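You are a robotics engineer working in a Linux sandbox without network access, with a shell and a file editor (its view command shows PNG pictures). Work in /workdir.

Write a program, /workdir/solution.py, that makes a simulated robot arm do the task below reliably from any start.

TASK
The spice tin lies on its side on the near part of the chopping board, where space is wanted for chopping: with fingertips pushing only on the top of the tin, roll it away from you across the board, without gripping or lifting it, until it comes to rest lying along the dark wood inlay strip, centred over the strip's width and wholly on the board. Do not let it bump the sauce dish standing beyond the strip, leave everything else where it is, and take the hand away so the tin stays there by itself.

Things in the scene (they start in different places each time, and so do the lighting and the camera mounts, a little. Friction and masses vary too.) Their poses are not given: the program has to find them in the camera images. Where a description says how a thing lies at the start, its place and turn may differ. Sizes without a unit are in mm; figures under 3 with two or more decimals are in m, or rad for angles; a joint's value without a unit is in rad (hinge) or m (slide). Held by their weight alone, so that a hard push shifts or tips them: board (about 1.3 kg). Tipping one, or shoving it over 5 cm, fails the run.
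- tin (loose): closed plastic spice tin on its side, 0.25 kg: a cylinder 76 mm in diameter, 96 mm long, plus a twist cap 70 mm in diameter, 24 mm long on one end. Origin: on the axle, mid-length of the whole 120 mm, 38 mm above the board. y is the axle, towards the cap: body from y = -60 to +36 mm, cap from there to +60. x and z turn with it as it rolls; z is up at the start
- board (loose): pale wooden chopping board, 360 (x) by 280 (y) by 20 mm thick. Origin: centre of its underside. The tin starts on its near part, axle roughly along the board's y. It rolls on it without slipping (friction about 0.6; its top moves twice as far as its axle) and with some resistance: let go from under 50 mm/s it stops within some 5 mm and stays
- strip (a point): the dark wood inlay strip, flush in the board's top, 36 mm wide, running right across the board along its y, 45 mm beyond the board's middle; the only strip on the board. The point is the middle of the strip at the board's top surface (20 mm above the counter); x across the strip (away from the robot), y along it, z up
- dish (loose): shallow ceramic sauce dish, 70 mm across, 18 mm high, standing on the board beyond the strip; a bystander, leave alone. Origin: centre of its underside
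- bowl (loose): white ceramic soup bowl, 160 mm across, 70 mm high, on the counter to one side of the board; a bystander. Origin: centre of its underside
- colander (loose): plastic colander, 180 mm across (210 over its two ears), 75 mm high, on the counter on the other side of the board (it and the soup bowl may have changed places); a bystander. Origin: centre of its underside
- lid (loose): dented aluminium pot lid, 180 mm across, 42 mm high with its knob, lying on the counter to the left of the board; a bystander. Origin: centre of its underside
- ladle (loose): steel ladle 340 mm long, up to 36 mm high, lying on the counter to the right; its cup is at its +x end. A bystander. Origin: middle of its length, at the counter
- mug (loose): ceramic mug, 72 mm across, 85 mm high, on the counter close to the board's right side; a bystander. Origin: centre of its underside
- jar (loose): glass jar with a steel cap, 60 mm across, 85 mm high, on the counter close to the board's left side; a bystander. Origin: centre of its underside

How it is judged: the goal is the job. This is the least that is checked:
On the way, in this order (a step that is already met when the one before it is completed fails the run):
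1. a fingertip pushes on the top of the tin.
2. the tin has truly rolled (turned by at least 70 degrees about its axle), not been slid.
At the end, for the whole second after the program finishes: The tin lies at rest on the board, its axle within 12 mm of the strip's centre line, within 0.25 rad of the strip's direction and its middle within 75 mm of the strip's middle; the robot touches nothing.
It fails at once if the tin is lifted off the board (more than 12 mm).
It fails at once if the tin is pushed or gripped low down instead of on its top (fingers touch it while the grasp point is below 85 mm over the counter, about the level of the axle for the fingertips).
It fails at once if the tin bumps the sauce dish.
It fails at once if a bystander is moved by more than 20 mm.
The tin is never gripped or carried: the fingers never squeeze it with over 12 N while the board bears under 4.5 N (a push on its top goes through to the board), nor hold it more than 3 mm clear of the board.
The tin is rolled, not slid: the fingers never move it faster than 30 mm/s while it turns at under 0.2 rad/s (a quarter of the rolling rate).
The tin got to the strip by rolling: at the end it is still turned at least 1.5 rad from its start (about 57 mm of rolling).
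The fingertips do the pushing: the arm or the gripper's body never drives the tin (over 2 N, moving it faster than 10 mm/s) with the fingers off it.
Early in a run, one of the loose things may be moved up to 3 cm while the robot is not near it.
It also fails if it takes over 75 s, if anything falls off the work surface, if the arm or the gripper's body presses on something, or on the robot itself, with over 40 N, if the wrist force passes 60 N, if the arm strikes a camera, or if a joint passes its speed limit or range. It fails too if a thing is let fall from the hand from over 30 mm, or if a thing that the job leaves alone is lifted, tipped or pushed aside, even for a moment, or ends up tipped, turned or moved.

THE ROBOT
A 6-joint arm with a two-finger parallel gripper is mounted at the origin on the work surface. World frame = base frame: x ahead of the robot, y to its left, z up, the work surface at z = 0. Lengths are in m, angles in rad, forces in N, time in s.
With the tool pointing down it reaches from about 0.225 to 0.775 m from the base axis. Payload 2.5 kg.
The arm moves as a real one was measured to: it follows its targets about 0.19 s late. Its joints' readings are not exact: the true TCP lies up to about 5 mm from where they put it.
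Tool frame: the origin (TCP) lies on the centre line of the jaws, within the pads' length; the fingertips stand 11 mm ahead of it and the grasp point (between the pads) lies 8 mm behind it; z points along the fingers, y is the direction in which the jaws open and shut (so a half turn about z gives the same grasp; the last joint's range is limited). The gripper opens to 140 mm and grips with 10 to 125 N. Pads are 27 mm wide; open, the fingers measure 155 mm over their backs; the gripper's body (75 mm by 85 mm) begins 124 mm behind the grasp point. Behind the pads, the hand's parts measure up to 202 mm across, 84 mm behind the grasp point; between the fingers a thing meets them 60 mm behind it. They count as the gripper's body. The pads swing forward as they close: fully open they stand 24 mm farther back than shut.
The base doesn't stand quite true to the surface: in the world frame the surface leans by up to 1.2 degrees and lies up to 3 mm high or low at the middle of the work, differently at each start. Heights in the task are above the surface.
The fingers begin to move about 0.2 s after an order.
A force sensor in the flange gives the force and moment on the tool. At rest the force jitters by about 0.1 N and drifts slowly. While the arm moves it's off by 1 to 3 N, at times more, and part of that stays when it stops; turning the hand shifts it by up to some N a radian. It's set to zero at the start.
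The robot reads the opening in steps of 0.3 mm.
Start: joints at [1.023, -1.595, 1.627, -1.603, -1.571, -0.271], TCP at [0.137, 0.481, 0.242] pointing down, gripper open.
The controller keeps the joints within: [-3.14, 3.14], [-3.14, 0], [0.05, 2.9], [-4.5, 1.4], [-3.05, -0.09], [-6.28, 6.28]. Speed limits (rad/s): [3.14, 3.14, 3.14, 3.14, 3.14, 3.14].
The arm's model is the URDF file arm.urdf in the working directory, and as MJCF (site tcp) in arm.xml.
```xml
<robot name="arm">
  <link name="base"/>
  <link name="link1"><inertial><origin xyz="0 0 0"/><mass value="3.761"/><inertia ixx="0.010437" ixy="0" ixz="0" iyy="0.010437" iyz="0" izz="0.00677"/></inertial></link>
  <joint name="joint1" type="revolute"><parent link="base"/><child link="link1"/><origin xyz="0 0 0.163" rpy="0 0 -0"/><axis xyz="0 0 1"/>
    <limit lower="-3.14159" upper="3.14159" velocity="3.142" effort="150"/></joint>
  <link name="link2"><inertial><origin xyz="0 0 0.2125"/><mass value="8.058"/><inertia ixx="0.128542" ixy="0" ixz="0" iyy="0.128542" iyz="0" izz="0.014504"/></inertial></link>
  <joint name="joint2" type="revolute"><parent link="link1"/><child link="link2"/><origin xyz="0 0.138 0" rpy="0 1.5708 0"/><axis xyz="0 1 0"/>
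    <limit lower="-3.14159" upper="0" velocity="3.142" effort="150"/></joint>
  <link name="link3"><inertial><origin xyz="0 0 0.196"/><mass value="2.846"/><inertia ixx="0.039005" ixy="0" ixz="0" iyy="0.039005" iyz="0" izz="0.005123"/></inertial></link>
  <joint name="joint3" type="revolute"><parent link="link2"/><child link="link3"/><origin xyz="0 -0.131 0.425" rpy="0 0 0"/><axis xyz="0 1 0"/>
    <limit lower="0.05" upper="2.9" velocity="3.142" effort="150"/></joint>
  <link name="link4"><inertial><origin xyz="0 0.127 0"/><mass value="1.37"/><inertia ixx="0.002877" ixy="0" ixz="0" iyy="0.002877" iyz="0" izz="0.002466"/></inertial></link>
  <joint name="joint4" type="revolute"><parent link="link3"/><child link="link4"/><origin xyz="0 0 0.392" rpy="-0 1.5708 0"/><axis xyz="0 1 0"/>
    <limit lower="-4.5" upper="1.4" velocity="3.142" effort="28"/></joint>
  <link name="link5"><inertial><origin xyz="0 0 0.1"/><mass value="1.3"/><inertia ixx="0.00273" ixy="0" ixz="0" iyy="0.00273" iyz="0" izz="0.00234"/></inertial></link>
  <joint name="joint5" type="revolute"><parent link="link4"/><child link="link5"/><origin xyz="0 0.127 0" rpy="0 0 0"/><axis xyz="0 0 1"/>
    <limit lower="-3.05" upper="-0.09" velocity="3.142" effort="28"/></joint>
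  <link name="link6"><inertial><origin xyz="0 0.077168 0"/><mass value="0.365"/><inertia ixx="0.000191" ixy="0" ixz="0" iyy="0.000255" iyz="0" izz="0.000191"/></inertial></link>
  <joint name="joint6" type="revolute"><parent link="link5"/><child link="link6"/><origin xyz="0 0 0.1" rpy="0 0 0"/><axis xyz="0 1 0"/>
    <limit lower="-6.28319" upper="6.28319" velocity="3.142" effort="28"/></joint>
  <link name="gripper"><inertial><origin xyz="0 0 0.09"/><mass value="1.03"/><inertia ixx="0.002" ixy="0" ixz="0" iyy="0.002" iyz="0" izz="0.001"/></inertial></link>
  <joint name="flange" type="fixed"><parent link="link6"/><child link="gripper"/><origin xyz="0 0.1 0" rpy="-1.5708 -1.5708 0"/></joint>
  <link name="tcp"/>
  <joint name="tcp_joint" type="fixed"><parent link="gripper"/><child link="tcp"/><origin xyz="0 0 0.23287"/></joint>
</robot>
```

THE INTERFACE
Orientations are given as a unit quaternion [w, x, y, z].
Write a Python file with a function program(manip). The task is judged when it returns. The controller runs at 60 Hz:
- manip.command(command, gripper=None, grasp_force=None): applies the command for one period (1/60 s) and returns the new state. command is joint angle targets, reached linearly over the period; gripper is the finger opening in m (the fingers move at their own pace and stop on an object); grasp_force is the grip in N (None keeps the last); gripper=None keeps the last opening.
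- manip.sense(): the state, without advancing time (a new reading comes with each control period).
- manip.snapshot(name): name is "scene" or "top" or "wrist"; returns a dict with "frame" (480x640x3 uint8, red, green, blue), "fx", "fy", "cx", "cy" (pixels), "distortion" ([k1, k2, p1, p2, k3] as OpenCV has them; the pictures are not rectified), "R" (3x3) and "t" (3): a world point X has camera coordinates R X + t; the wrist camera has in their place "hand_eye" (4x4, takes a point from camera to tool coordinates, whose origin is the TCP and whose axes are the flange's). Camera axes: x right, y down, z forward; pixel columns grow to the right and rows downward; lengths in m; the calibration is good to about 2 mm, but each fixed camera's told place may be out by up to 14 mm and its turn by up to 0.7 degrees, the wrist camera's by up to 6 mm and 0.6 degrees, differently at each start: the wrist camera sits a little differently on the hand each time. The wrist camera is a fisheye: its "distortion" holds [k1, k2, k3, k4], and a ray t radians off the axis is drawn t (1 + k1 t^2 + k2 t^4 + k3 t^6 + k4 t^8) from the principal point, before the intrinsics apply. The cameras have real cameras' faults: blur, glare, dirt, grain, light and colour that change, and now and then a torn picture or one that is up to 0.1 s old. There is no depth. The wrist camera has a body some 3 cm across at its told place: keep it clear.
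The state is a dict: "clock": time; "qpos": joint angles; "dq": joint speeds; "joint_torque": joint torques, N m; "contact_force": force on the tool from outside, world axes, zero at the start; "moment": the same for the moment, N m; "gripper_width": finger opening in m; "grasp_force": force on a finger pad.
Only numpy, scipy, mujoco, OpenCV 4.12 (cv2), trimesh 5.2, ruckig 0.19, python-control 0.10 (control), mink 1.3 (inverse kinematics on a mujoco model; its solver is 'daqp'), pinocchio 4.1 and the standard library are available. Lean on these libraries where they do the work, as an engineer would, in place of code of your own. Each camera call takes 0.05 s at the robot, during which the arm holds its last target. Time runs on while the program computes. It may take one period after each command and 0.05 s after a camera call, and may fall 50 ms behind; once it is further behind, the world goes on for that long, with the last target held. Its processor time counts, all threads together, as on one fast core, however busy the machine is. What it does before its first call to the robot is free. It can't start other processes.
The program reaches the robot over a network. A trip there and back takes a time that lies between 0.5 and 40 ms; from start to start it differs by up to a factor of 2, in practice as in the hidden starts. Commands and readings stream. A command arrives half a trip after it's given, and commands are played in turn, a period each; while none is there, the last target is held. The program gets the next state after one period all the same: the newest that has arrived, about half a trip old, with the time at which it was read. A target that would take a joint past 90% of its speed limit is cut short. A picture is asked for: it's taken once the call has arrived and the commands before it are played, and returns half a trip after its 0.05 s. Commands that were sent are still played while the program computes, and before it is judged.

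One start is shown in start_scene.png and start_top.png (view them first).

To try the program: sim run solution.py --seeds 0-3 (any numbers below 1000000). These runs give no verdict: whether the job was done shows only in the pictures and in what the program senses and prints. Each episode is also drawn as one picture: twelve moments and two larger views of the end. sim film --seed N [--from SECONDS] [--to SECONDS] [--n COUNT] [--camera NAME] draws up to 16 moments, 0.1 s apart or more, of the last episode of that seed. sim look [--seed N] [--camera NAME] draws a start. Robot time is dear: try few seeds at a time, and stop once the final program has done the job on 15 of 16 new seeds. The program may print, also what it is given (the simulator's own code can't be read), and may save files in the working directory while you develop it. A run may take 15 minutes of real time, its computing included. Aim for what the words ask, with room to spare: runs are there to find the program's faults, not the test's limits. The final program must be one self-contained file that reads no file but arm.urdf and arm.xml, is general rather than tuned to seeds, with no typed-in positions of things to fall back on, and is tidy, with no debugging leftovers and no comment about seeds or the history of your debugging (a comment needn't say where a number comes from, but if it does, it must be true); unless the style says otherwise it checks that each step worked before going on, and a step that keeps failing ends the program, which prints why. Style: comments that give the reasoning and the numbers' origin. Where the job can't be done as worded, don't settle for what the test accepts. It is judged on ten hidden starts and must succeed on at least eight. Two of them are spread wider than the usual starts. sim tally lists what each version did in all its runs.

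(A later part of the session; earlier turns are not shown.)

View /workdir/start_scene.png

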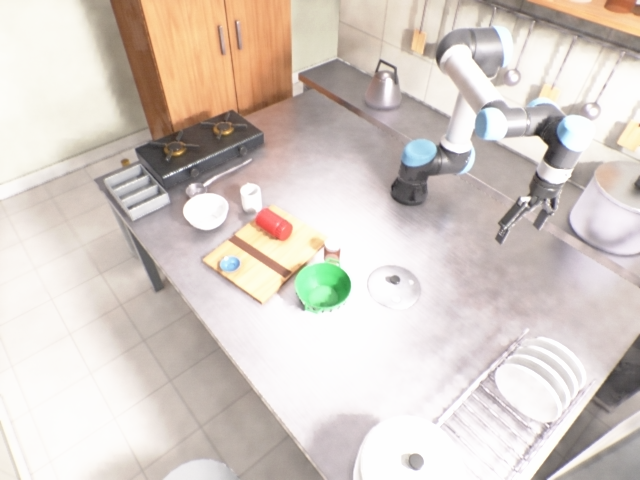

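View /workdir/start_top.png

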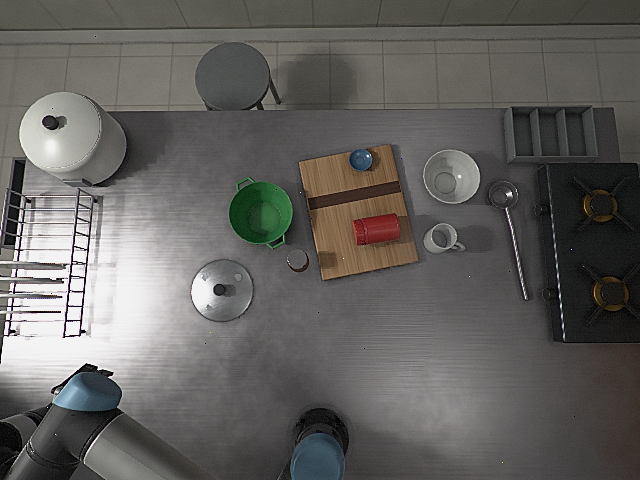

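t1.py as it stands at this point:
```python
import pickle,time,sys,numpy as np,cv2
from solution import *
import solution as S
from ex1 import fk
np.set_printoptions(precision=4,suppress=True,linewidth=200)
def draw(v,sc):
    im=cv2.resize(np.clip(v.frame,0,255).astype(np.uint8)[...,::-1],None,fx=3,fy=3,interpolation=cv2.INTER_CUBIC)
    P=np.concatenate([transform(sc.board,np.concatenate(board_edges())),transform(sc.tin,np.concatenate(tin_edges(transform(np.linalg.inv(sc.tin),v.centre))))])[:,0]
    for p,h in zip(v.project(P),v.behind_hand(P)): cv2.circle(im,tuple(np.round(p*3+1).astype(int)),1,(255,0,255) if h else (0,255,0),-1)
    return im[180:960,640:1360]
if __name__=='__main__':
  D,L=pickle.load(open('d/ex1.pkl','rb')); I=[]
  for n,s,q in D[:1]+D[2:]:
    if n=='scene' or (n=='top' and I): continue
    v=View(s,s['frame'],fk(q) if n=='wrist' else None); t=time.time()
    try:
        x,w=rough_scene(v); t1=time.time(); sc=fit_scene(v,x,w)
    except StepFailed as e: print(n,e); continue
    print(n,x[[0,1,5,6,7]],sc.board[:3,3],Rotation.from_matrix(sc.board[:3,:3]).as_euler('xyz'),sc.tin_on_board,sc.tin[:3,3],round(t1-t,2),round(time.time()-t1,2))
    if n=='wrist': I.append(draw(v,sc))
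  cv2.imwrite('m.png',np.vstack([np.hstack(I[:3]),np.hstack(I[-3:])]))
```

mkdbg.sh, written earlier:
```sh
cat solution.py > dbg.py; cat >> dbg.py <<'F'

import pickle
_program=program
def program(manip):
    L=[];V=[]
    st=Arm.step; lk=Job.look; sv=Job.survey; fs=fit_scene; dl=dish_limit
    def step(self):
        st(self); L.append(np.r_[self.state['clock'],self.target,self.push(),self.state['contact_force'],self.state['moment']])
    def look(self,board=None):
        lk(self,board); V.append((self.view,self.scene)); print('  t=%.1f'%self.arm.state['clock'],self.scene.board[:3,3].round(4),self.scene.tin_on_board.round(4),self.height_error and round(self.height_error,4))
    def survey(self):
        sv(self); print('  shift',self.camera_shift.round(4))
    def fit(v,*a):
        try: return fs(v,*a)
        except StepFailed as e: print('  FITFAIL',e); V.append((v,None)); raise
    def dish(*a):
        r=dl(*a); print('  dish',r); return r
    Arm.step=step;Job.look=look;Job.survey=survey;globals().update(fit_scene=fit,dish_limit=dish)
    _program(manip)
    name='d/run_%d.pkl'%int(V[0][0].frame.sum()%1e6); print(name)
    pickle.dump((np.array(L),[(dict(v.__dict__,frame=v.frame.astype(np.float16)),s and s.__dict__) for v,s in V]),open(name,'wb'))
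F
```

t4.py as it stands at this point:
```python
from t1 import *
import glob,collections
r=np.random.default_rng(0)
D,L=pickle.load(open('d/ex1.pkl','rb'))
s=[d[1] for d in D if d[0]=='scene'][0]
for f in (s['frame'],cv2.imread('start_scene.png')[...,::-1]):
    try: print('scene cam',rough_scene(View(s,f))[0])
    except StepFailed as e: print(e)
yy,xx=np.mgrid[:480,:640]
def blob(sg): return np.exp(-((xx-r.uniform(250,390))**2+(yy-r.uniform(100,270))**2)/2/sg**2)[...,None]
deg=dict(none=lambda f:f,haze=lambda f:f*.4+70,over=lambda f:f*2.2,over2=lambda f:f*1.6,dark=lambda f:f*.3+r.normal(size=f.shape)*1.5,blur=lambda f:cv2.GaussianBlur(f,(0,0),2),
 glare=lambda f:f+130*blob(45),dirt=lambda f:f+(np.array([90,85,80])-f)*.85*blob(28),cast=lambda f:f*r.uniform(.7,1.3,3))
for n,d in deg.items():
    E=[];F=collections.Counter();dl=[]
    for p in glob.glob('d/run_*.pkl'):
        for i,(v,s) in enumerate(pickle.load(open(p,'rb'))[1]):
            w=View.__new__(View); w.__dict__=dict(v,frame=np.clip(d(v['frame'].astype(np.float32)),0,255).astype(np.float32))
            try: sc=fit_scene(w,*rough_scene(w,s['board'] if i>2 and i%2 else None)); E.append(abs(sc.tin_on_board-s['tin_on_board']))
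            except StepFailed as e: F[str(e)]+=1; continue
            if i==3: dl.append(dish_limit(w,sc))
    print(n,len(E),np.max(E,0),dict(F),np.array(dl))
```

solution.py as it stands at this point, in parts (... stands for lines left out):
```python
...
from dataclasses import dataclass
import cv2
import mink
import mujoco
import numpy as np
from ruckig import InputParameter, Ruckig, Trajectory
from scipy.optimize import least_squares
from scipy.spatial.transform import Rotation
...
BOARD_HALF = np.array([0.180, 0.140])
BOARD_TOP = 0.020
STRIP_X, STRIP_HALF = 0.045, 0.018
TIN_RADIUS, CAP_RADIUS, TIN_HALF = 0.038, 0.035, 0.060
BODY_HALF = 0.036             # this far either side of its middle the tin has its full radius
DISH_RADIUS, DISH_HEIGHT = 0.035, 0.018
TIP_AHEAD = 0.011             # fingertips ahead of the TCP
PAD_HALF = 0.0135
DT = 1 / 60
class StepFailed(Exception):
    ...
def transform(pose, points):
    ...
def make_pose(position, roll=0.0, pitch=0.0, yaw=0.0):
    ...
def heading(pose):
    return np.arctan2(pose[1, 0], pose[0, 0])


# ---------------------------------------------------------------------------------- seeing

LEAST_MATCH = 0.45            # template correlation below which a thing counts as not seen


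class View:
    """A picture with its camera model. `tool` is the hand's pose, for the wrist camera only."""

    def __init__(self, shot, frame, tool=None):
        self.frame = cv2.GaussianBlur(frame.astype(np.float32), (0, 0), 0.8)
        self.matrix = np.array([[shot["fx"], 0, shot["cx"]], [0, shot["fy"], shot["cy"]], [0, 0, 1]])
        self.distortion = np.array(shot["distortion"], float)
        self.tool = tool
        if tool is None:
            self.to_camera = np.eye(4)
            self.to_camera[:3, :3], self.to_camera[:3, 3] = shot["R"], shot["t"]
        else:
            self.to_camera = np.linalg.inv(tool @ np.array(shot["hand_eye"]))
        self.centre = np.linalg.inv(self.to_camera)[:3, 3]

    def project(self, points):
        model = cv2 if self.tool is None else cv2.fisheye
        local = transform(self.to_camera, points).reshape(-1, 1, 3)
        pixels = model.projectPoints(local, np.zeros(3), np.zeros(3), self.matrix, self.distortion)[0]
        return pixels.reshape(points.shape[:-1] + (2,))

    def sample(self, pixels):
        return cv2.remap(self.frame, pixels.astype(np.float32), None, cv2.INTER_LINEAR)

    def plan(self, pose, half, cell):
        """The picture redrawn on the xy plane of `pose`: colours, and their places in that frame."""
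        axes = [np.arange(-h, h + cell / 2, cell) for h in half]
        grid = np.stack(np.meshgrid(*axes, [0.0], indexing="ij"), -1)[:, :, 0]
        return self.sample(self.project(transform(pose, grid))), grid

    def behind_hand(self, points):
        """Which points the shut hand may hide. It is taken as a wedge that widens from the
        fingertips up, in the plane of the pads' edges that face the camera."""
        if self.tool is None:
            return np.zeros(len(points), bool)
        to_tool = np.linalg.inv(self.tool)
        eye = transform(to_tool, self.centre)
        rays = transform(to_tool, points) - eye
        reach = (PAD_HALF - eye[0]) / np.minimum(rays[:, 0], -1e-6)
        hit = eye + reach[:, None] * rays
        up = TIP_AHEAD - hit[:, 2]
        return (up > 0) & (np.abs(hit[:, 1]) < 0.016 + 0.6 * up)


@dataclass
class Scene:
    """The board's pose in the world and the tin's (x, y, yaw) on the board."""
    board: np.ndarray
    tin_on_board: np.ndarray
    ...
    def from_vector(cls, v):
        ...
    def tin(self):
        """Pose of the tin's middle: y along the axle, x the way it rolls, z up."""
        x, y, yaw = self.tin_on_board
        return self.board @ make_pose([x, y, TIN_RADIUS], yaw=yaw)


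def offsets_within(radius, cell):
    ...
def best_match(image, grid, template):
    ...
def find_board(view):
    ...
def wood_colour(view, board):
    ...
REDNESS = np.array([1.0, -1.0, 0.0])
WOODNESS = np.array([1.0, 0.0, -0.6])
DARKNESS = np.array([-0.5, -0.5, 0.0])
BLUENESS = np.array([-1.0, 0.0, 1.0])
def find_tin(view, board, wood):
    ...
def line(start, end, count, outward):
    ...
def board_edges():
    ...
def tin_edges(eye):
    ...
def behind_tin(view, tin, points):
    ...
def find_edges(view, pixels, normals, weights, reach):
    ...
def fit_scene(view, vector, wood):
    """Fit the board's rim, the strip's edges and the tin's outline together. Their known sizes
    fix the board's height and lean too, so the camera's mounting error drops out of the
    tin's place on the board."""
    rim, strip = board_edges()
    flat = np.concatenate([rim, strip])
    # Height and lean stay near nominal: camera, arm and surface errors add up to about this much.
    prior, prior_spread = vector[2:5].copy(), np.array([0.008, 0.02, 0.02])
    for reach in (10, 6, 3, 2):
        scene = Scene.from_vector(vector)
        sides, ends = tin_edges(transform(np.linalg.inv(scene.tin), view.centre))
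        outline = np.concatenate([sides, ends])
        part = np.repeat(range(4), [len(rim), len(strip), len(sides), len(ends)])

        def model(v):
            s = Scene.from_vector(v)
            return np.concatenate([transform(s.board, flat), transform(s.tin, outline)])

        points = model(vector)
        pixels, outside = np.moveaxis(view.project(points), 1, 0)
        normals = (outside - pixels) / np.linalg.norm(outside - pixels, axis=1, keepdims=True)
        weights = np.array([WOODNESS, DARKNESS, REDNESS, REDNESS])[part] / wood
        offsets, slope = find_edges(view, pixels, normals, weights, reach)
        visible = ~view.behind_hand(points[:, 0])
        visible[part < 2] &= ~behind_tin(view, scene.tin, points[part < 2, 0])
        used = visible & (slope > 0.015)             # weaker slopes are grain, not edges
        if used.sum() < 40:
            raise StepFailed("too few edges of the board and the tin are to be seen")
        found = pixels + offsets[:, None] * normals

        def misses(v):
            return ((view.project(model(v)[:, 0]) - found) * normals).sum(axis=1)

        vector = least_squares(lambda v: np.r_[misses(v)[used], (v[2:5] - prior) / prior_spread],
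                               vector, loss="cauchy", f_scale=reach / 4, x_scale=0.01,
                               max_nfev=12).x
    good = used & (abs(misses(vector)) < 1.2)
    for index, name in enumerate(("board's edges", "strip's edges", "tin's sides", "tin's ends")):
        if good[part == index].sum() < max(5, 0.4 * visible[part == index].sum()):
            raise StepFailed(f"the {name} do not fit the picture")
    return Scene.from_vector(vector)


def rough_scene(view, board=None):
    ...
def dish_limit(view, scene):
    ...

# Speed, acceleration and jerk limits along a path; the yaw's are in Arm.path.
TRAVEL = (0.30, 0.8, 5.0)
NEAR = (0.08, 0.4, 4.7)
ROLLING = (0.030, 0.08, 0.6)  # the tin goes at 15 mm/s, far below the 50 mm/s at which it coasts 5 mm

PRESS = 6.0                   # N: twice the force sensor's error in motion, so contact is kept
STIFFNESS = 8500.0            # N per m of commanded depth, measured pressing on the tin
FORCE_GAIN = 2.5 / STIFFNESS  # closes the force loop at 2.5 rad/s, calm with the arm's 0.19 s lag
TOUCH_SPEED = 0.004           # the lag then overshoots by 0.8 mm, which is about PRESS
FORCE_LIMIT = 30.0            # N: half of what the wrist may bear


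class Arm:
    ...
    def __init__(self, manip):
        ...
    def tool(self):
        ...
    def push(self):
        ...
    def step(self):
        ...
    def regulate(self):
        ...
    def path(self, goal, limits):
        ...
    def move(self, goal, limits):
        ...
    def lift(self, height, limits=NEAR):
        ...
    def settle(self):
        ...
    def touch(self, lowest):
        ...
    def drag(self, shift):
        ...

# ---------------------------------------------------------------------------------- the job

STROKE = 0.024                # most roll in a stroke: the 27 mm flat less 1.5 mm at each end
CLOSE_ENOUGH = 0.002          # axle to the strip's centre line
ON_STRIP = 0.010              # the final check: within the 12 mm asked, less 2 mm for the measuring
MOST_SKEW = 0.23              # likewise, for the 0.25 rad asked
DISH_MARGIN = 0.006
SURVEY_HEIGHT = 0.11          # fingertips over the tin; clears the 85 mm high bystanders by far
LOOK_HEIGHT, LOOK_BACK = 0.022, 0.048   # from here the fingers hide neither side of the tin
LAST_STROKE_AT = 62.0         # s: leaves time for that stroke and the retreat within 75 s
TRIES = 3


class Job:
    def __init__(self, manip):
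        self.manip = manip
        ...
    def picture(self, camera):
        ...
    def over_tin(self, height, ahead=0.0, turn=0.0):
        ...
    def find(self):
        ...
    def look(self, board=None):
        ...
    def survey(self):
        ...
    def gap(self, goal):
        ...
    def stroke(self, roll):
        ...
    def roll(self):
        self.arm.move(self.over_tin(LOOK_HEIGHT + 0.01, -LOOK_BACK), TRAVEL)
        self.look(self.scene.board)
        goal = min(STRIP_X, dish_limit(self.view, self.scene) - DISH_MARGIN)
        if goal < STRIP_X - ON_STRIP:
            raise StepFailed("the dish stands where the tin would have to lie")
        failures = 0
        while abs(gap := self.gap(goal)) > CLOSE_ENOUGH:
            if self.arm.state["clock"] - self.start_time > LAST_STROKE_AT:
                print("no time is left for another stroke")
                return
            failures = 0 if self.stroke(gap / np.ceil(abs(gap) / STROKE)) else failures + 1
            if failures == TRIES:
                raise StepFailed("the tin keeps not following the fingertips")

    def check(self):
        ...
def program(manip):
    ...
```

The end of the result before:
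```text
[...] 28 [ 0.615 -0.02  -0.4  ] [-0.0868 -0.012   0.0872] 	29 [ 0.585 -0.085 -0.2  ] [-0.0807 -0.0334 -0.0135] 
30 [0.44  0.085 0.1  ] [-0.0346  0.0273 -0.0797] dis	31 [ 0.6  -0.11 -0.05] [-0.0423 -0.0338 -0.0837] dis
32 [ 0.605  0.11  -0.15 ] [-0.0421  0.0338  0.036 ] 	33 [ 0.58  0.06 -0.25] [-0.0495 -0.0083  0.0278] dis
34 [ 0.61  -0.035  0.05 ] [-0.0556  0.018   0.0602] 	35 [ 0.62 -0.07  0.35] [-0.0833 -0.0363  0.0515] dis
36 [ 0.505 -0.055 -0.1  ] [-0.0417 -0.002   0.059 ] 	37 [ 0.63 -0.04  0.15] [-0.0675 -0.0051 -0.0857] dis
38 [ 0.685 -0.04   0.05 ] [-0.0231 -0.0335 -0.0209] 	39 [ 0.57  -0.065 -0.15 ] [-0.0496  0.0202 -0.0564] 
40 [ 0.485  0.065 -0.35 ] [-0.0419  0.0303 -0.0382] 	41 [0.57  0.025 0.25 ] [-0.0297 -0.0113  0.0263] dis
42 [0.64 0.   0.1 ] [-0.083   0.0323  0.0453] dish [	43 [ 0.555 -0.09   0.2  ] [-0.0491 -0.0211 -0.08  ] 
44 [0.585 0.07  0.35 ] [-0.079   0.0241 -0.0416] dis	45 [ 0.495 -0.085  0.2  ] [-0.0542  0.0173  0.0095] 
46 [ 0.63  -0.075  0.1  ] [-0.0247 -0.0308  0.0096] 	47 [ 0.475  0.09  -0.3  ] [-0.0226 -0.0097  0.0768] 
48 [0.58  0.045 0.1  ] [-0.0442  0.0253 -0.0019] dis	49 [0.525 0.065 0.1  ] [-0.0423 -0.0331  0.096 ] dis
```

```bash
cd /workdir; python3 - <<'E'
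s=open('solution.py').read()
s=s.replace('''        vector = least_squares(lambda v: np.r_[misses(v)[used], (v[2:5] - prior) / prior_spread],
                               vector, loss="cauchy", f_scale=reach / 4, x_scale=0.01,
                               max_nfev=12).x
    good = used & (abs(misses(vector)) < 1.2)''','''        # Shading draws the tin's sides in a little. The loss's scale stays above that, or the
        # fit would cling to one side instead of centring between the two.
        vector = least_squares(lambda v: np.r_[misses(v)[used], (v[2:5] - prior) / prior_spread],
                               vector, loss="cauchy", f_scale=max(1.5, reach / 4), x_scale=0.01,
                               max_nfev=12).x
    good = used & (abs(misses(vector)) < 1.8)''').replace("(10, 6, 3, 2):","(10, 6, 4, 3):")
open('solution.py','w').write(s)
E
python3 t4.py; cat > t5.py <<'E'
from t1 import *
import glob
for p in glob.glob('d/run_*.pkl'):
    o=[]
    for i,(v,s) in enumerate(pickle.load(open(p,'rb'))[1]):
        w=View.__new__(View); w.__dict__=dict(v,frame=v['frame'].astype(np.float32))
        o.append((fit_scene(w,*rough_scene(w)).tin_on_board[0],s['tin_on_board'][0]))
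    print((np.array(o).T*1e3).round(1))
E
python3 t5.py
```

```text
scene cam [ 0.605  0.04   0.02   0.     0.     0.35  -0.072 -0.017  0.   ]
scene cam [ 0.655 -0.08   0.02   0.     0.     0.2   -0.075 -0.041  0.   ]
none 50 [0.001  0.0008 0.01  ] {} [0.0721 0.0684 0.0733 0.0737 0.0674]
haze 49 [0.001  0.0008 0.0095] {"the tin's ends do not fit the picture": 1} [0.0721 0.0683 0.0733 0.0736 0.0675]
over 28 [0.0295 0.0048 0.0163] {'the board is not to be seen': 18, "the strip's edges do not fit the picture": 1, "the board's edges do not fit the picture": 2, 'the tin is not to be seen on the board': 1} [0.0722 0.0681 0.0739 0.0735 0.0678]
over2 49 [0.0012 0.0015 0.0197] {'the board is not to be seen': 1} [0.0722 0.0684 0.0731 0.0734 0.0672]
dark 50 [0.0014 0.0019 0.0306] {} [0.0725 0.067  0.0739 0.0735 0.0678]
blur 48 [0.0012 0.0012 0.014 ] {"the tin's sides do not fit the picture": 2} [0.0723 0.0687 0.0735 0.0736 0.0674]
glare 47 [0.001  0.0012 0.0182] {"the tin's sides do not fit the picture": 2, "the tin's ends do not fit the picture": 1} [0.0719 0.0684 0.0733 0.0735 0.0675]
dirt 49 [0.001  0.0009 0.0114] {"the tin's sides do not fit the picture": 1} [0.0721 0.0684 0.0733 0.0735 0.0674]
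cast 50 [0.001  0.001  0.0184] {} [0.0721 0.0684 0.0733 0.0737 0.0674]
[[-80.6 -80.9 -81.4 -80.9 -59.8 -39.  -17.    3.   23.8  44.3  44.3]
 [-79.6 -81.7 -82.2 -81.5 -59.2 -38.2 -16.9   3.7  24.6  45.1  45.2]]
[[-87.9 -88.  -88.1 -88.4 -66.  -43.6 -20.8   1.4  23.4  45.   45.3]
 [-87.8 -87.9 -88.1 -88.3 -65.9 -43.7 -20.8   1.4  23.4  45.1  45.5]]
[[-50.7 -50.8 -51.  -50.8 -26.8  -2.2  21.5  45.   45.2]
 [-50.6 -50.8 -51.  -50.7 -26.6  -2.   21.6  45.1  45.2]]
[[-25.  -25.2 -25.3 -25.3  -1.7  22.1  45.1  45.3]
 [-25.5 -25.4 -25.8 -25.3  -1.9  22.2  44.8  44.9]]
[[-90.6 -90.6 -90.8 -91.1 -68.4 -45.4 -22.5   0.3  22.9  45.3  45.2]
 [-90.8 -90.9 -90.8 -91.2 -68.3 -45.3 -22.4   0.4  22.9  45.3  45.3]]
```

```bash
cd /workdir; python3 - <<'E'
s=open('solution.py').read()
s=s.replace('''            failures = 0 if self.stroke(gap / np.ceil(abs(gap) / STROKE)) else failures + 1
            if failures == TRIES:
                raise StepFailed("the tin keeps not following the fingertips")
''','''            if self.stroke(gap / np.ceil(abs(gap) / STROKE)):    # equal strokes for what is left
                failures = 0
                continue
            failures += 1
            if failures == TRIES:
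                raise StepFailed("the tin keeps not following the fingertips")
            self.arm.lift(0.03)                      # the picture may have been at fault: look afresh
            self.look()
''')
s=s.replace("LAST_STROKE_AT = 62.0         # s: leaves time for that stroke and the retreat within 75 s","LAST_STROKE_AT = 62.0         # s: leaves time for that stroke (7 s) and the retreat within 75 s")
s=s.replace("DISH_MARGIN = 0.006\n","DISH_MARGIN = 0.006           # two cells of the plan view in which the dish is found\n")
s=s.replace("# N per m of commanded depth, measured pressing on the tin","# N per m of commanded depth, roughly, as measured on the tin")
open('solution.py','w').write(s)
E
sed -n '/--- moving/,$p' solution.py; sim run solution.py --seeds 1000-1003
```

```text
# ---------------------------------------------------------------------------------- moving

# Speed, acceleration and jerk limits along a path; the yaw's are in Arm.path.
TRAVEL = (0.30, 0.8, 5.0)
NEAR = (0.08, 0.4, 4.7)
ROLLING = (0.030, 0.08, 0.6)  # the tin goes at 15 mm/s, far below the 50 mm/s at which it coasts 5 mm

PRESS = 6.0                   # N: twice the force sensor's error in motion, so contact is kept
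STIFFNESS = 8500.0            # N per m of commanded depth, roughly, as measured on the tin
FORCE_GAIN = 2.5 / STIFFNESS  # closes the force loop at 2.5 rad/s, calm with the arm's 0.19 s lag
TOUCH_SPEED = 0.004           # the lag then overshoots by 0.8 mm, which is about PRESS
FORCE_LIMIT = 30.0            # N: half of what the wrist may bear


class Arm:
    """Moves the shut hand, pointing down. `target` is the commanded (x, y, z, yaw) of the TCP."""

    def __init__(self, manip):
        self.configuration = mink.Configuration(mujoco.MjModel.from_xml_path("arm.xml"))
        self.task = mink.FrameTask("tcp", "site", position_cost=1.0, orientation_cost=1.0)
        self.manip = manip
        self.state = manip.sense()
        self.joints = np.array(self.state["qpos"])
        tool = self.tool()
        self.target = np.r_[tool[:3, 3], heading(tool)]
        self.force_zero = 0.0

    def tool(self):
        """The hand's pose by the joints' readings."""
        self.configuration.update(np.array(self.state["qpos"]))
        return self.configuration.get_transform_frame_to_world("tcp", "site").as_matrix()

    def push(self):
        return self.state["contact_force"][2] - self.force_zero

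    def step(self):
        """Send `target` for one period."""
        pose = make_pose(self.target[:3], roll=np.pi, yaw=self.target[3])
        self.task.set_target(mink.SE3.from_matrix(pose))
        self.configuration.update(self.joints)
        for _ in range(2):                           # enough, as targets are millimetres apart
            change = mink.solve_ik(self.configuration, [self.task], 1.0, "daqp", damping=1e-6)
            self.configuration.integrate_inplace(change, 1.0)
        self.joints = self.configuration.q.copy()
        self.state = self.manip.command(self.joints, gripper=0.0)

    def regulate(self):
        """One period of yielding up or down so as to hold the push at PRESS."""
        self.target[2] += FORCE_GAIN * (self.push() - PRESS) * DT
        self.step()
        if np.linalg.norm(self.state["contact_force"]) > FORCE_LIMIT:
            raise StepFailed("the hand met too large a force")

    def path(self, goal, limits):
        """A straight, jerk-limited path from `target` to `goal`, one point a period."""
        start, span = self.target.copy(), np.asarray(goal) - self.target
        length, turn = max(np.linalg.norm(span[:3]), 1e-4), max(abs(span[3]), 1e-4)
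        # Limits on the share of the way done. 1.5 rad/s of yaw is under half the joint's limit.
        limits = np.minimum(np.array(limits) / length, np.array([1.5, 4.0, 25.0]) / turn)
        request, trajectory = InputParameter(1), Trajectory(1)
        request.current_position, request.target_position = [0.0], [1.0]
        request.max_velocity, request.max_acceleration, request.max_jerk = ([v] for v in limits)
        Ruckig(1).calculate(request, trajectory)
        times = np.minimum(np.arange(DT, trajectory.duration + DT, DT), trajectory.duration)
        return [start + span * trajectory.at_time(t)[0][0] for t in times]

    def move(self, goal, limits):
        for self.target in self.path(goal, limits):
            self.step()

    def lift(self, height, limits=NEAR):
        self.move(self.target + [0, 0, height, 0], limits)

    def settle(self):
        """Wait for the lagging arm to arrive, then 0.1 s more, the age a picture may have."""
        for _ in range(120):
            self.step()
            if np.abs(self.state["qpos"] - self.joints).max() < 0.001:
                break
        else:
            raise StepFailed("the arm did not reach its target")
        forces = []
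        for _ in range(8):
            self.step()
            forces.append(self.state["contact_force"][2])
        self.force_zero = np.mean(forces)            # the sensor shifts with every move

    def touch(self, lowest):
        """Come down until the fingertips push steadily. Returns whether they do."""
        recent = np.zeros(4)
        while recent.mean() < PRESS / 2:
            if self.target[2] < lowest:
                return False
            self.target[2] -= TOUCH_SPEED * DT
            self.step()
            recent = np.r_[recent[1:], self.push()]
        recent = np.zeros(15)
        for _ in range(180):
            self.regulate()
            recent = np.r_[recent[1:], self.push()]
            if abs(recent.mean() - PRESS) < PRESS / 3 and recent.min() > PRESS / 3:
                return True
        return False

    def drag(self, shift):
        """Move level by `shift` while holding the push. Stops early if the fingertips sink more
        than the surface's lean and the arm's give explain, as they then have left the tin's top."""
        lowest = self.target[2] - 0.004
        path = self.path(self.target + np.r_[shift, 0, 0], ROLLING)
        for point in path + path[-1:] * 15:          # the repeats let the lagging arm finish
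            self.target[:2] = point[:2]
            self.regulate()
            if self.target[2] < lowest:
                break


# ---------------------------------------------------------------------------------- the job

STROKE = 0.024                # most roll in a stroke: the 27 mm flat less 1.5 mm at each end
CLOSE_ENOUGH = 0.002          # axle to the strip's centre line
ON_STRIP = 0.010              # the final check: within the 12 mm asked, less 2 mm for the measuring
MOST_SKEW = 0.23              # likewise, for the 0.25 rad asked
DISH_MARGIN = 0.006           # two cells of the plan view in which the dish is found
SURVEY_HEIGHT = 0.11          # fingertips over the tin; clears the 85 mm high bystanders by far
LOOK_HEIGHT, LOOK_BACK = 0.022, 0.048   # from here the fingers hide neither side of the tin
LAST_STROKE_AT = 62.0         # s: leaves time for that stroke (7 s) and the retreat within 75 s
TRIES = 3


class Job:
    def __init__(self, manip):
        self.manip = manip
        self.arm = Arm(manip)
        self.start_time = self.arm.state["clock"]
        self.camera_shift = np.zeros(3)              # wrist camera's true place less its told one
        self.height_error = None                     # tin's top as felt, less as seen
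        self.scene = self.view = None

    def picture(self, camera):
        """The median of three frames, which drops a torn one and thins the grain."""
        shots = [self.manip.snapshot(camera) for _ in range(3)]
        frame = np.median([shot["frame"] for shot in shots], axis=0)
        if camera != "wrist":
            return View(shots[0], frame)
        hand_eye = make_pose(self.camera_shift) @ np.array(shots[0]["hand_eye"])
        return View(dict(shots[0], hand_eye=hand_eye), frame, self.arm.tool())

    def over_tin(self, height, ahead=0.0, turn=0.0):
        """The target that has the fingertips `height` over the tin's top and `ahead` of it along
        the tool's x. With no turn, that is the way the tin rolls, and the camera is in front."""
        tin = self.scene.tin
        yaw = heading(tin) + turn
        z = tin[2, 3] + TIN_RADIUS + TIP_AHEAD + (self.height_error or 0.0) + height
        return np.array([tin[0, 3] + ahead * np.cos(yaw), tin[1, 3] + ahead * np.sin(yaw), z, yaw])

    def find(self):
        """A fixed camera places the tin to about 3 cm, enough to bring the wrist camera over it."""
        for camera in ("top", "scene") * TRIES:
            try:
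                self.scene = Scene.from_vector(rough_scene(self.picture(camera))[0])
                return
            except StepFailed as failure:
                reason = failure
        raise StepFailed(f"with the fixed cameras, {reason}")

    def look(self, board=None):
        """Measure the scene with the wrist camera. After a failure the board is sought afresh
        from a little higher and to one side, which shifts glare and dirt off the edges."""
        for attempt in range(TRIES + 1):
            if attempt:
                self.arm.move(self.arm.target + [0, 0.02 * attempt * (-1) ** attempt, 0.02, 0], NEAR)
            self.arm.settle()
            self.view = self.picture("wrist")
            try:
                self.scene = fit_scene(self.view, *rough_scene(self.view, None if attempt else board))
                return
            except StepFailed as failure:
                reason = failure
        raise StepFailed(f"with the wrist camera, {reason}")

    def survey(self):
        """Find where the wrist camera really sits. Its told place may be 6 mm out, a good part
        of the fingertips' flat. That error turns with the hand and the board does not, so three
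        looks at different turns tell them apart. They disagree if the board was moved meanwhile."""
        for _ in range(TRIES):
            looks = []
            for turn in (1.0, -1.0, 0.0):
                self.arm.move(self.over_tin(SURVEY_HEIGHT, -LOOK_BACK, turn), TRAVEL)
                self.look()
                looks.append((self.view.tool, self.scene.board))
            # The mark is fixed to the board at the tin's top: that is where accuracy counts.
            mark = np.r_[self.scene.tin_on_board[:2], 2 * TIN_RADIUS]
            # For each look: true mark - tool rotation @ shift = mark as seen.
            system = np.vstack([np.c_[np.eye(2), -tool[:2, :2]] for tool, _ in looks])
            seen = np.concatenate([transform(board, mark)[:2] for _, board in looks])
            solution = np.linalg.lstsq(system, seen, rcond=None)[0]
            if np.abs(system @ solution - seen).max() < 0.002 and np.abs(solution[2:]).max() < 0.015:
                self.camera_shift[:2] += solution[2:]
                return
        raise StepFailed("the wrist camera's looks at the board keep disagreeing")

    def gap(self, goal):
        """How far the tin has yet to roll to bring its middle to board x = goal."""
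        x, _, skew = self.scene.tin_on_board
        return (goal - x) / np.cos(skew)

    def stroke(self, roll):
        """Roll the tin by `roll`, lift off and look. Returns whether it went as planned."""
        arm, before = self.arm, self.scene.tin_on_board[0]
        # Until it has been felt, the top's height is only as good as the camera's told place.
        doubt = 0.013 if self.height_error is None else 0.003
        start = self.over_tin(doubt, -roll / 2)
        forward = np.array([np.cos(start[3]), np.sin(start[3])])
        arm.move(np.r_[start[:2], start[2] + 0.006, start[3]], NEAR)
        arm.move(start, NEAR)
        arm.settle()
        touched = arm.touch(lowest=start[2] - 2 * doubt - 0.002)
        if touched:
            self.height_error = (self.height_error or 0.0) + arm.tool()[2, 3] - (start[2] - doubt)
            arm.drag(2 * roll * forward)
        else:
            self.height_error = None
        arm.lift(0.008)                              # straight up, so that the tin gets no flick
        arm.move(self.over_tin(LOOK_HEIGHT, roll - LOOK_BACK), NEAR)
        self.look(self.scene.board)
        rolled = self.scene.tin_on_board[0] - before
        print(f"stroke: planned {roll * 1000:.1f} mm, rolled {rolled * 1000:.1f} mm")
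        return touched and abs(rolled - roll) < 0.002 + abs(roll) / 3

    def roll(self):
        self.arm.move(self.over_tin(LOOK_HEIGHT + 0.01, -LOOK_BACK), TRAVEL)
        self.look(self.scene.board)
        goal = min(STRIP_X, dish_limit(self.view, self.scene) - DISH_MARGIN)
        if goal < STRIP_X - ON_STRIP:
            raise StepFailed("the dish stands where the tin would have to lie")
        failures = 0
        while abs(gap := self.gap(goal)) > CLOSE_ENOUGH:
            if self.arm.state["clock"] - self.start_time > LAST_STROKE_AT:
                print("no time is left for another stroke")
                return
            if self.stroke(gap / np.ceil(abs(gap) / STROKE)):    # equal strokes for what is left
                failures = 0
                continue
            failures += 1
            if failures == TRIES:
                raise StepFailed("the tin keeps not following the fingertips")
            self.arm.lift(0.03)                      # the picture may have been at fault: look afresh
            self.look()

    def check(self):
        """Take the hand well away and confirm that the tin stays on the strip by itself."""
        self.arm.move(self.over_tin(SURVEY_HEIGHT, -LOOK_BACK), TRAVEL)
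        self.look(self.scene.board)
        x, y, skew = self.scene.tin_on_board
        result = (f"{(x - STRIP_X) * 1000:+.1f} mm from the strip's centre line, "
                  f"{y * 1000:+.0f} mm along it, skewed {skew:+.3f} rad")
        overhang = abs(y) + TIN_HALF - BOARD_HALF[1]
        if abs(x - STRIP_X) > ON_STRIP or abs(skew) > MOST_SKEW or overhang > -0.005:
            raise StepFailed(f"the tin lies {result}")
        print(f"done: the tin lies {result}")


def program(manip):
    cv2.setNumThreads(1)                             # all threads' time counts, so more gain nothing
    job = Job(manip)
    try:
        job.find()
        job.survey()
        job.roll()
        job.check()
    except StepFailed as failure:
        print(f"stopped: {failure}")
        job.arm.lift(0.04)
seed 1000: ran (47.78 s, 0.19 s of it while the program computed)
  peaks (forces smoothed over 0.04 s; joint_speed as a share of its limit): {'wrist_N': 9.75, 'joint_speed': 0.51}
  printed:
    stroke: planned 19.9 mm, rolled 20.3 mm
    stroke: planned 19.8 mm, rolled 19.5 mm
    stroke: planned 19.9 mm, rolled 21.6 mm
    stroke: planned 19.1 mm, rolled 18.5 mm
    stroke: planned 19.6 mm, rolled 19.6 mm
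    done: the tin lies -0.2 mm from the strip's centre line, -16 mm along it, skewed +0.046 rad
seed 1001: ran (55.86 s, 0.1 s of it while the program computed)
  peaks (forces smoothed over 0.04 s; joint_speed as a share of its limit): {'wrist_N': 10.04, 'joint_speed': 0.5}
  printed:
    stroke: planned 21.9 mm, rolled 21.7 mm
    stroke: planned 21.9 mm, rolled 22.0 mm
    stroke: planned 21.8 mm, rolled 22.1 mm
    stroke: planned 21.7 mm, rolled 21.9 mm
    stroke: planned 21.6 mm, rolled 21.9 mm
    stroke: planned 21.2 mm, rolled 21.2 mm
    done: the tin lies +0.4 mm from the strip's centre line, -32 mm along it, skewed -0.086 rad
seed 1002: ran (50.68 s, 0.23 s of it while the program computed)
  peaks (forces smoothed over 0.04 s; joint_speed as a share of its limit): {'wrist_N': 9.91, 'joint_speed': 0.52}
  printed:
    stroke: planned 22.6 mm, rolled 22.5 mm
    stroke: planned 22.6 mm, rolled 22.8 mm
    stroke: planned 22.4 mm, rolled 22.7 mm
    stroke: planned 22.3 mm, rolled 22.1 mm
    stroke: planned 22.3 mm, rolled 22.5 mm
    done: the tin lies +0.5 mm from the strip's centre line, -5 mm along it, skewed -0.082 rad
seed 1003: ran (41.23 s, 0.16 s of it while the program computed)
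  peaks (forces smoothed over 0.04 s; joint_speed as a share of its limit): {'wrist_N': 9.57, 'joint_speed': 0.5}
  printed:
    stroke: planned 20.8 mm, rolled 21.0 mm
    stroke: planned 20.7 mm, rolled 20.9 mm
    stroke: planned 20.6 mm, rolled 21.6 mm
    stroke: planned 19.7 mm, rolled 19.2 mm
    done: the tin lies -0.5 mm from the strip's centre line, +16 mm along it, skewed +0.013 rad
seed 1000 drawn, picture: /workdir/pics/film_11_1000.png
seed 1001 drawn, picture: /workdir/pics/film_11_1001.png
seed 1002 drawn, picture: /workdir/pics/film_11_1002.png
seed 1003 drawn, picture: /workdir/pics/film_11_1003.png
4 run
```

```bash
cd /workdir; sim run solution.py --seeds 1004-1009 > d/a.txt; grep -v drawn d/a.txt | sed 's/stroke: planned//; s/(forces smoothed.*limit)//'
```

```text
seed 1004: ran (43.75 s, 0.3 s of it while the program computed)
  peaks : {'wrist_N': 9.57, 'joint_speed': 0.52}
  printed:
     23.1 mm, rolled 23.1 mm
     23.1 mm, rolled 23.5 mm
     22.9 mm, rolled 22.8 mm
     23.0 mm, rolled 23.4 mm
    done: the tin lies +0.6 mm from the strip's centre line, +23 mm along it, skewed +0.007 rad
seed 1005: ran (41.89 s, 0.15 s of it while the program computed)
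  peaks : {'wrist_N': 8.17, 'joint_speed': 0.52}
  printed:
     19.4 mm, rolled 19.3 mm
     19.4 mm, rolled 19.7 mm
     19.2 mm, rolled 19.9 mm
     18.5 mm, rolled 18.2 mm
    done: the tin lies -0.4 mm from the strip's centre line, +31 mm along it, skewed -0.001 rad
seed 1006: ran (40.71 s, 0.17 s of it while the program computed)
  peaks : {'wrist_N': 9.47, 'joint_speed': 0.53}
  printed:
     20.1 mm, rolled 20.0 mm
     20.1 mm, rolled 20.3 mm
     20.0 mm, rolled 21.2 mm
     18.8 mm, rolled 18.6 mm
    done: the tin lies -0.4 mm from the strip's centre line, -16 mm along it, skewed -0.039 rad
seed 1007: ran (41.63 s, 0.23 s of it while the program computed)
  peaks : {'wrist_N': 9.35, 'joint_speed': 0.52}
  printed:
     23.8 mm, rolled 24.2 mm
     23.7 mm, rolled 24.0 mm
     23.5 mm, rolled 23.4 mm
     23.6 mm, rolled 23.8 mm
    done: the tin lies +0.3 mm from the strip's centre line, +21 mm along it, skewed -0.064 rad
seed 1008: ran (34.98 s, 0.08 s of it while the program computed)
  peaks : {'wrist_N': 9.8, 'joint_speed': 0.51}
  printed:
     22.5 mm, rolled 22.5 mm
     22.4 mm, rolled 22.5 mm
     22.3 mm, rolled 22.5 mm
    done: the tin lies +0.5 mm from the strip's centre line, +16 mm along it, skewed -0.099 rad
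seed 1009: ran (40.63 s, 0.05 s of it while the program computed)
  peaks : {'wrist_N': 8.28, 'joint_speed': 0.51}
  printed:
     19.6 mm, rolled 19.7 mm
     19.6 mm, rolled 18.7 mm
     20.0 mm, rolled 22.2 mm
     17.8 mm, rolled 17.2 mm
    done: the tin lies -0.5 mm from the strip's centre line, +6 mm along it, skewed -0.005 rad
6 run
```

```bash
cd /workdir; sim run solution.py --seeds 1010-1015 > d/b.txt; grep -v drawn d/b.txt | sed 's/stroke: planned//; s/(forces smoothed.*limit)//'; sim tally; python3 -c "
import cv2,glob,numpy as np
I=[]
for k in range(1000,1016):
    f=cv2.imread(glob.glob(f'pics/film_*_{k}.png')[0])[675:,:600][125:275,210:390]
    f=cv2.resize(f,None,fx=2.5,fy=2.5,interpolation=cv2.INTER_CUBIC); cv2.putText(f,str(k),(5,20),0,.7,(0,255,255),2); I.append(f)
cv2.imwrite('m.png',np.vstack([np.hstack(I[i*4:i*4+4]) for i in range(4)]))"
```

View /workdir/m.png

```text
seed 1010: ran (41.07 s, 0.25 s of it while the program computed)
  peaks : {'wrist_N': 9.95, 'joint_speed': 0.51}
  printed:
     19.0 mm, rolled 18.9 mm
     19.1 mm, rolled 19.4 mm
     18.9 mm, rolled 19.5 mm
     18.3 mm, rolled 18.0 mm
    done: the tin lies -0.8 mm from the strip's centre line, +17 mm along it, skewed +0.011 rad
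seed 1011: ran (55.11 s, 0.36 s of it while the program computed)
  peaks : {'wrist_N': 9.03, 'joint_speed': 0.51}
  printed:
     21.7 mm, rolled 21.9 mm
     21.6 mm, rolled 22.0 mm
     21.5 mm, rolled 21.8 mm
     21.4 mm, rolled 20.9 mm
     21.6 mm, rolled 21.7 mm
     21.3 mm, rolled 21.5 mm
    done: the tin lies +0.4 mm from the strip's centre line, +5 mm along it, skewed +0.092 rad
seed 1012: ran (48.52 s, 0.19 s of it while the program computed)
  peaks : {'wrist_N': 8.55, 'joint_speed': 0.5}
  printed:
     20.4 mm, rolled 20.7 mm
     20.4 mm, rolled 20.6 mm
     20.2 mm, rolled 21.4 mm
     19.6 mm, rolled 18.9 mm
     20.3 mm, rolled 20.6 mm
    done: the tin lies +0.2 mm from the strip's centre line, +4 mm along it, skewed -0.080 rad
seed 1013: ran (42.52 s, 0.12 s of it while the program computed)
  peaks : {'wrist_N': 7.89, 'joint_speed': 0.5}
  printed:
     21.5 mm, rolled 21.8 mm
     21.5 mm, rolled 21.5 mm
     21.4 mm, rolled 22.3 mm
     20.5 mm, rolled 20.5 mm
    done: the tin lies -0.2 mm from the strip's centre line, -18 mm along it, skewed +0.015 rad
seed 1014: ran (49.21 s, 0.35 s of it while the program computed)
  peaks : {'wrist_N': 10.51, 'joint_speed': 0.5}
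  printed:
     20.0 mm, rolled 20.5 mm
     19.9 mm, rolled 19.9 mm
     19.9 mm, rolled 20.4 mm
     19.7 mm, rolled 19.7 mm
     19.7 mm, rolled 19.9 mm
    done: the tin lies +0.4 mm from the strip's centre line, -16 mm along it, skewed +0.027 rad
seed 1015: ran (55.71 s, 0.19 s of it while the program computed)
  peaks : {'wrist_N': 9.02, 'joint_speed': 0.5}
  printed:
     22.4 mm, rolled 22.7 mm
     22.4 mm, rolled 22.3 mm
     22.4 mm, rolled 23.0 mm
     22.2 mm, rolled 22.0 mm
     22.3 mm, rolled 22.9 mm
     21.7 mm, rolled 21.8 mm
    done: the tin lies +0.1 mm from the strip's centre line, -21 mm along it, skewed +0.034 rad
6 run
version 1, ex1.py: 1 runs, on seeds 1; peak wrist force 11 N, highest fall 0 mm, largest shift of a thing to be left alone 0 mm
version 2, dbg.py: 1 runs, on seeds 28; peak wrist force 9 N, highest fall 0 mm, largest shift of a thing to be left alone 0 mm
version 3, dbg.py: 1 runs, on seeds 28; peak wrist force 9 N, highest fall 0 mm, largest shift of a thing to be left alone 0 mm
version 4, dbg.py: 4 runs, on seeds 11,25,38-39; peak wrist force 10 N, highest fall 0 mm, largest shift of a thing to be left alone 0 mm
version 5, solution.py as it stands: 16 runs, on seeds 1000-1015; peak wrist force 10 N, highest fall 0 mm, largest shift of a thing to be left alone 0 mm
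```

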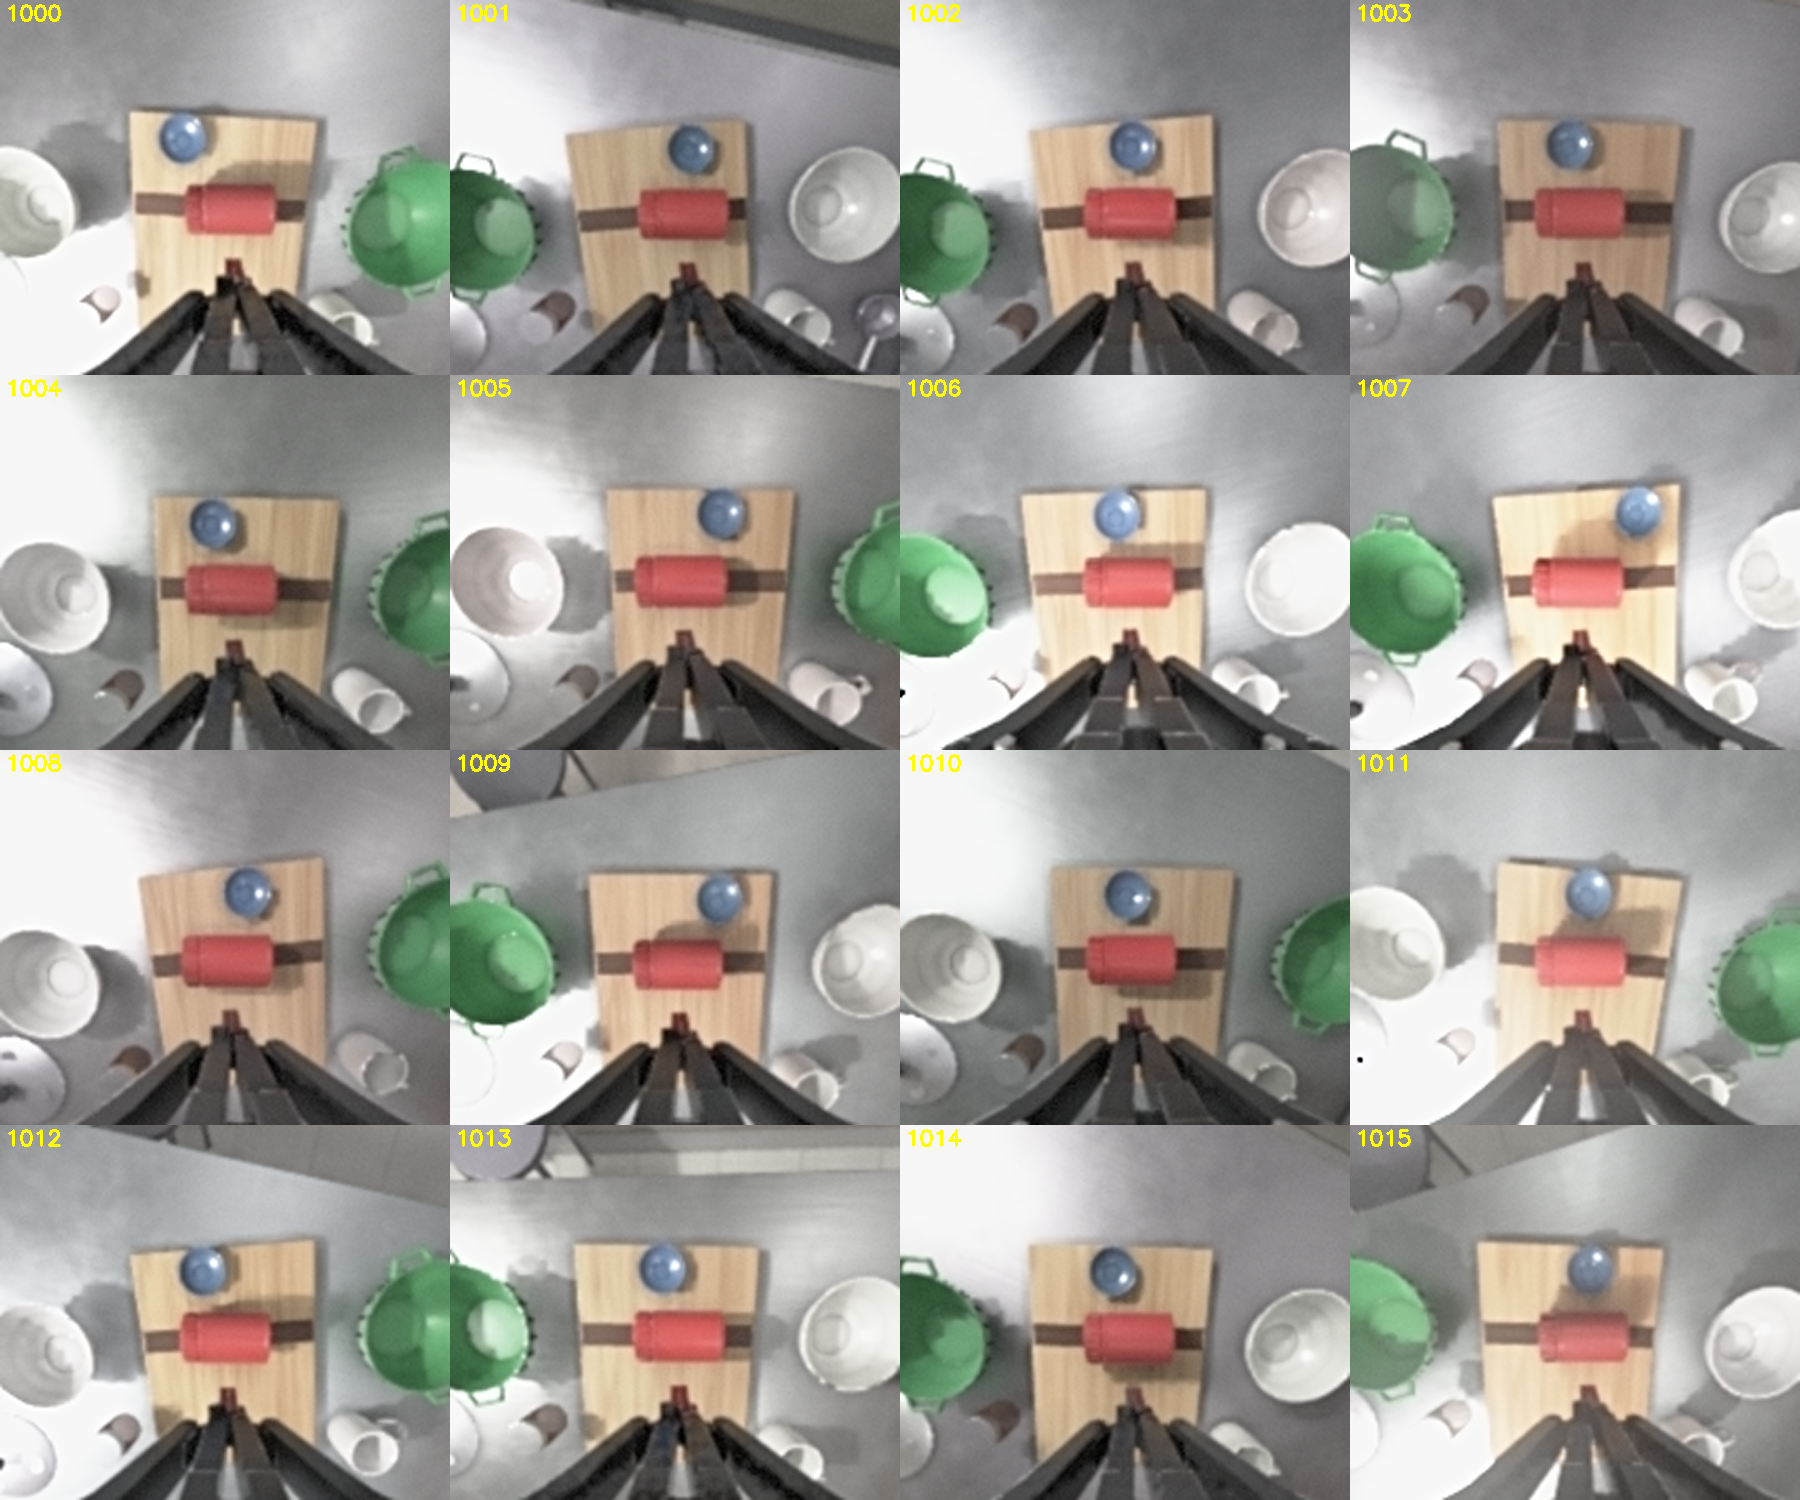

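```bash
cd /workdir; rm -rf d dbg.py ex1.py mkdbg.sh pl.py t?.py m.png p.png __pycache__; ls; grep -n -i "seed\|pickle\|open(" solution.py; sim tally | tail -1
```

```text
arm.urdf
arm.xml
pics
solution.py
start_scene.png
start_top.png
version 5, solution.py as it stands: 16 runs, on seeds 1000-1015; peak wrist force 10 N, highest fall 0 mm, largest shift of a thing to be left alone 0 mm
```

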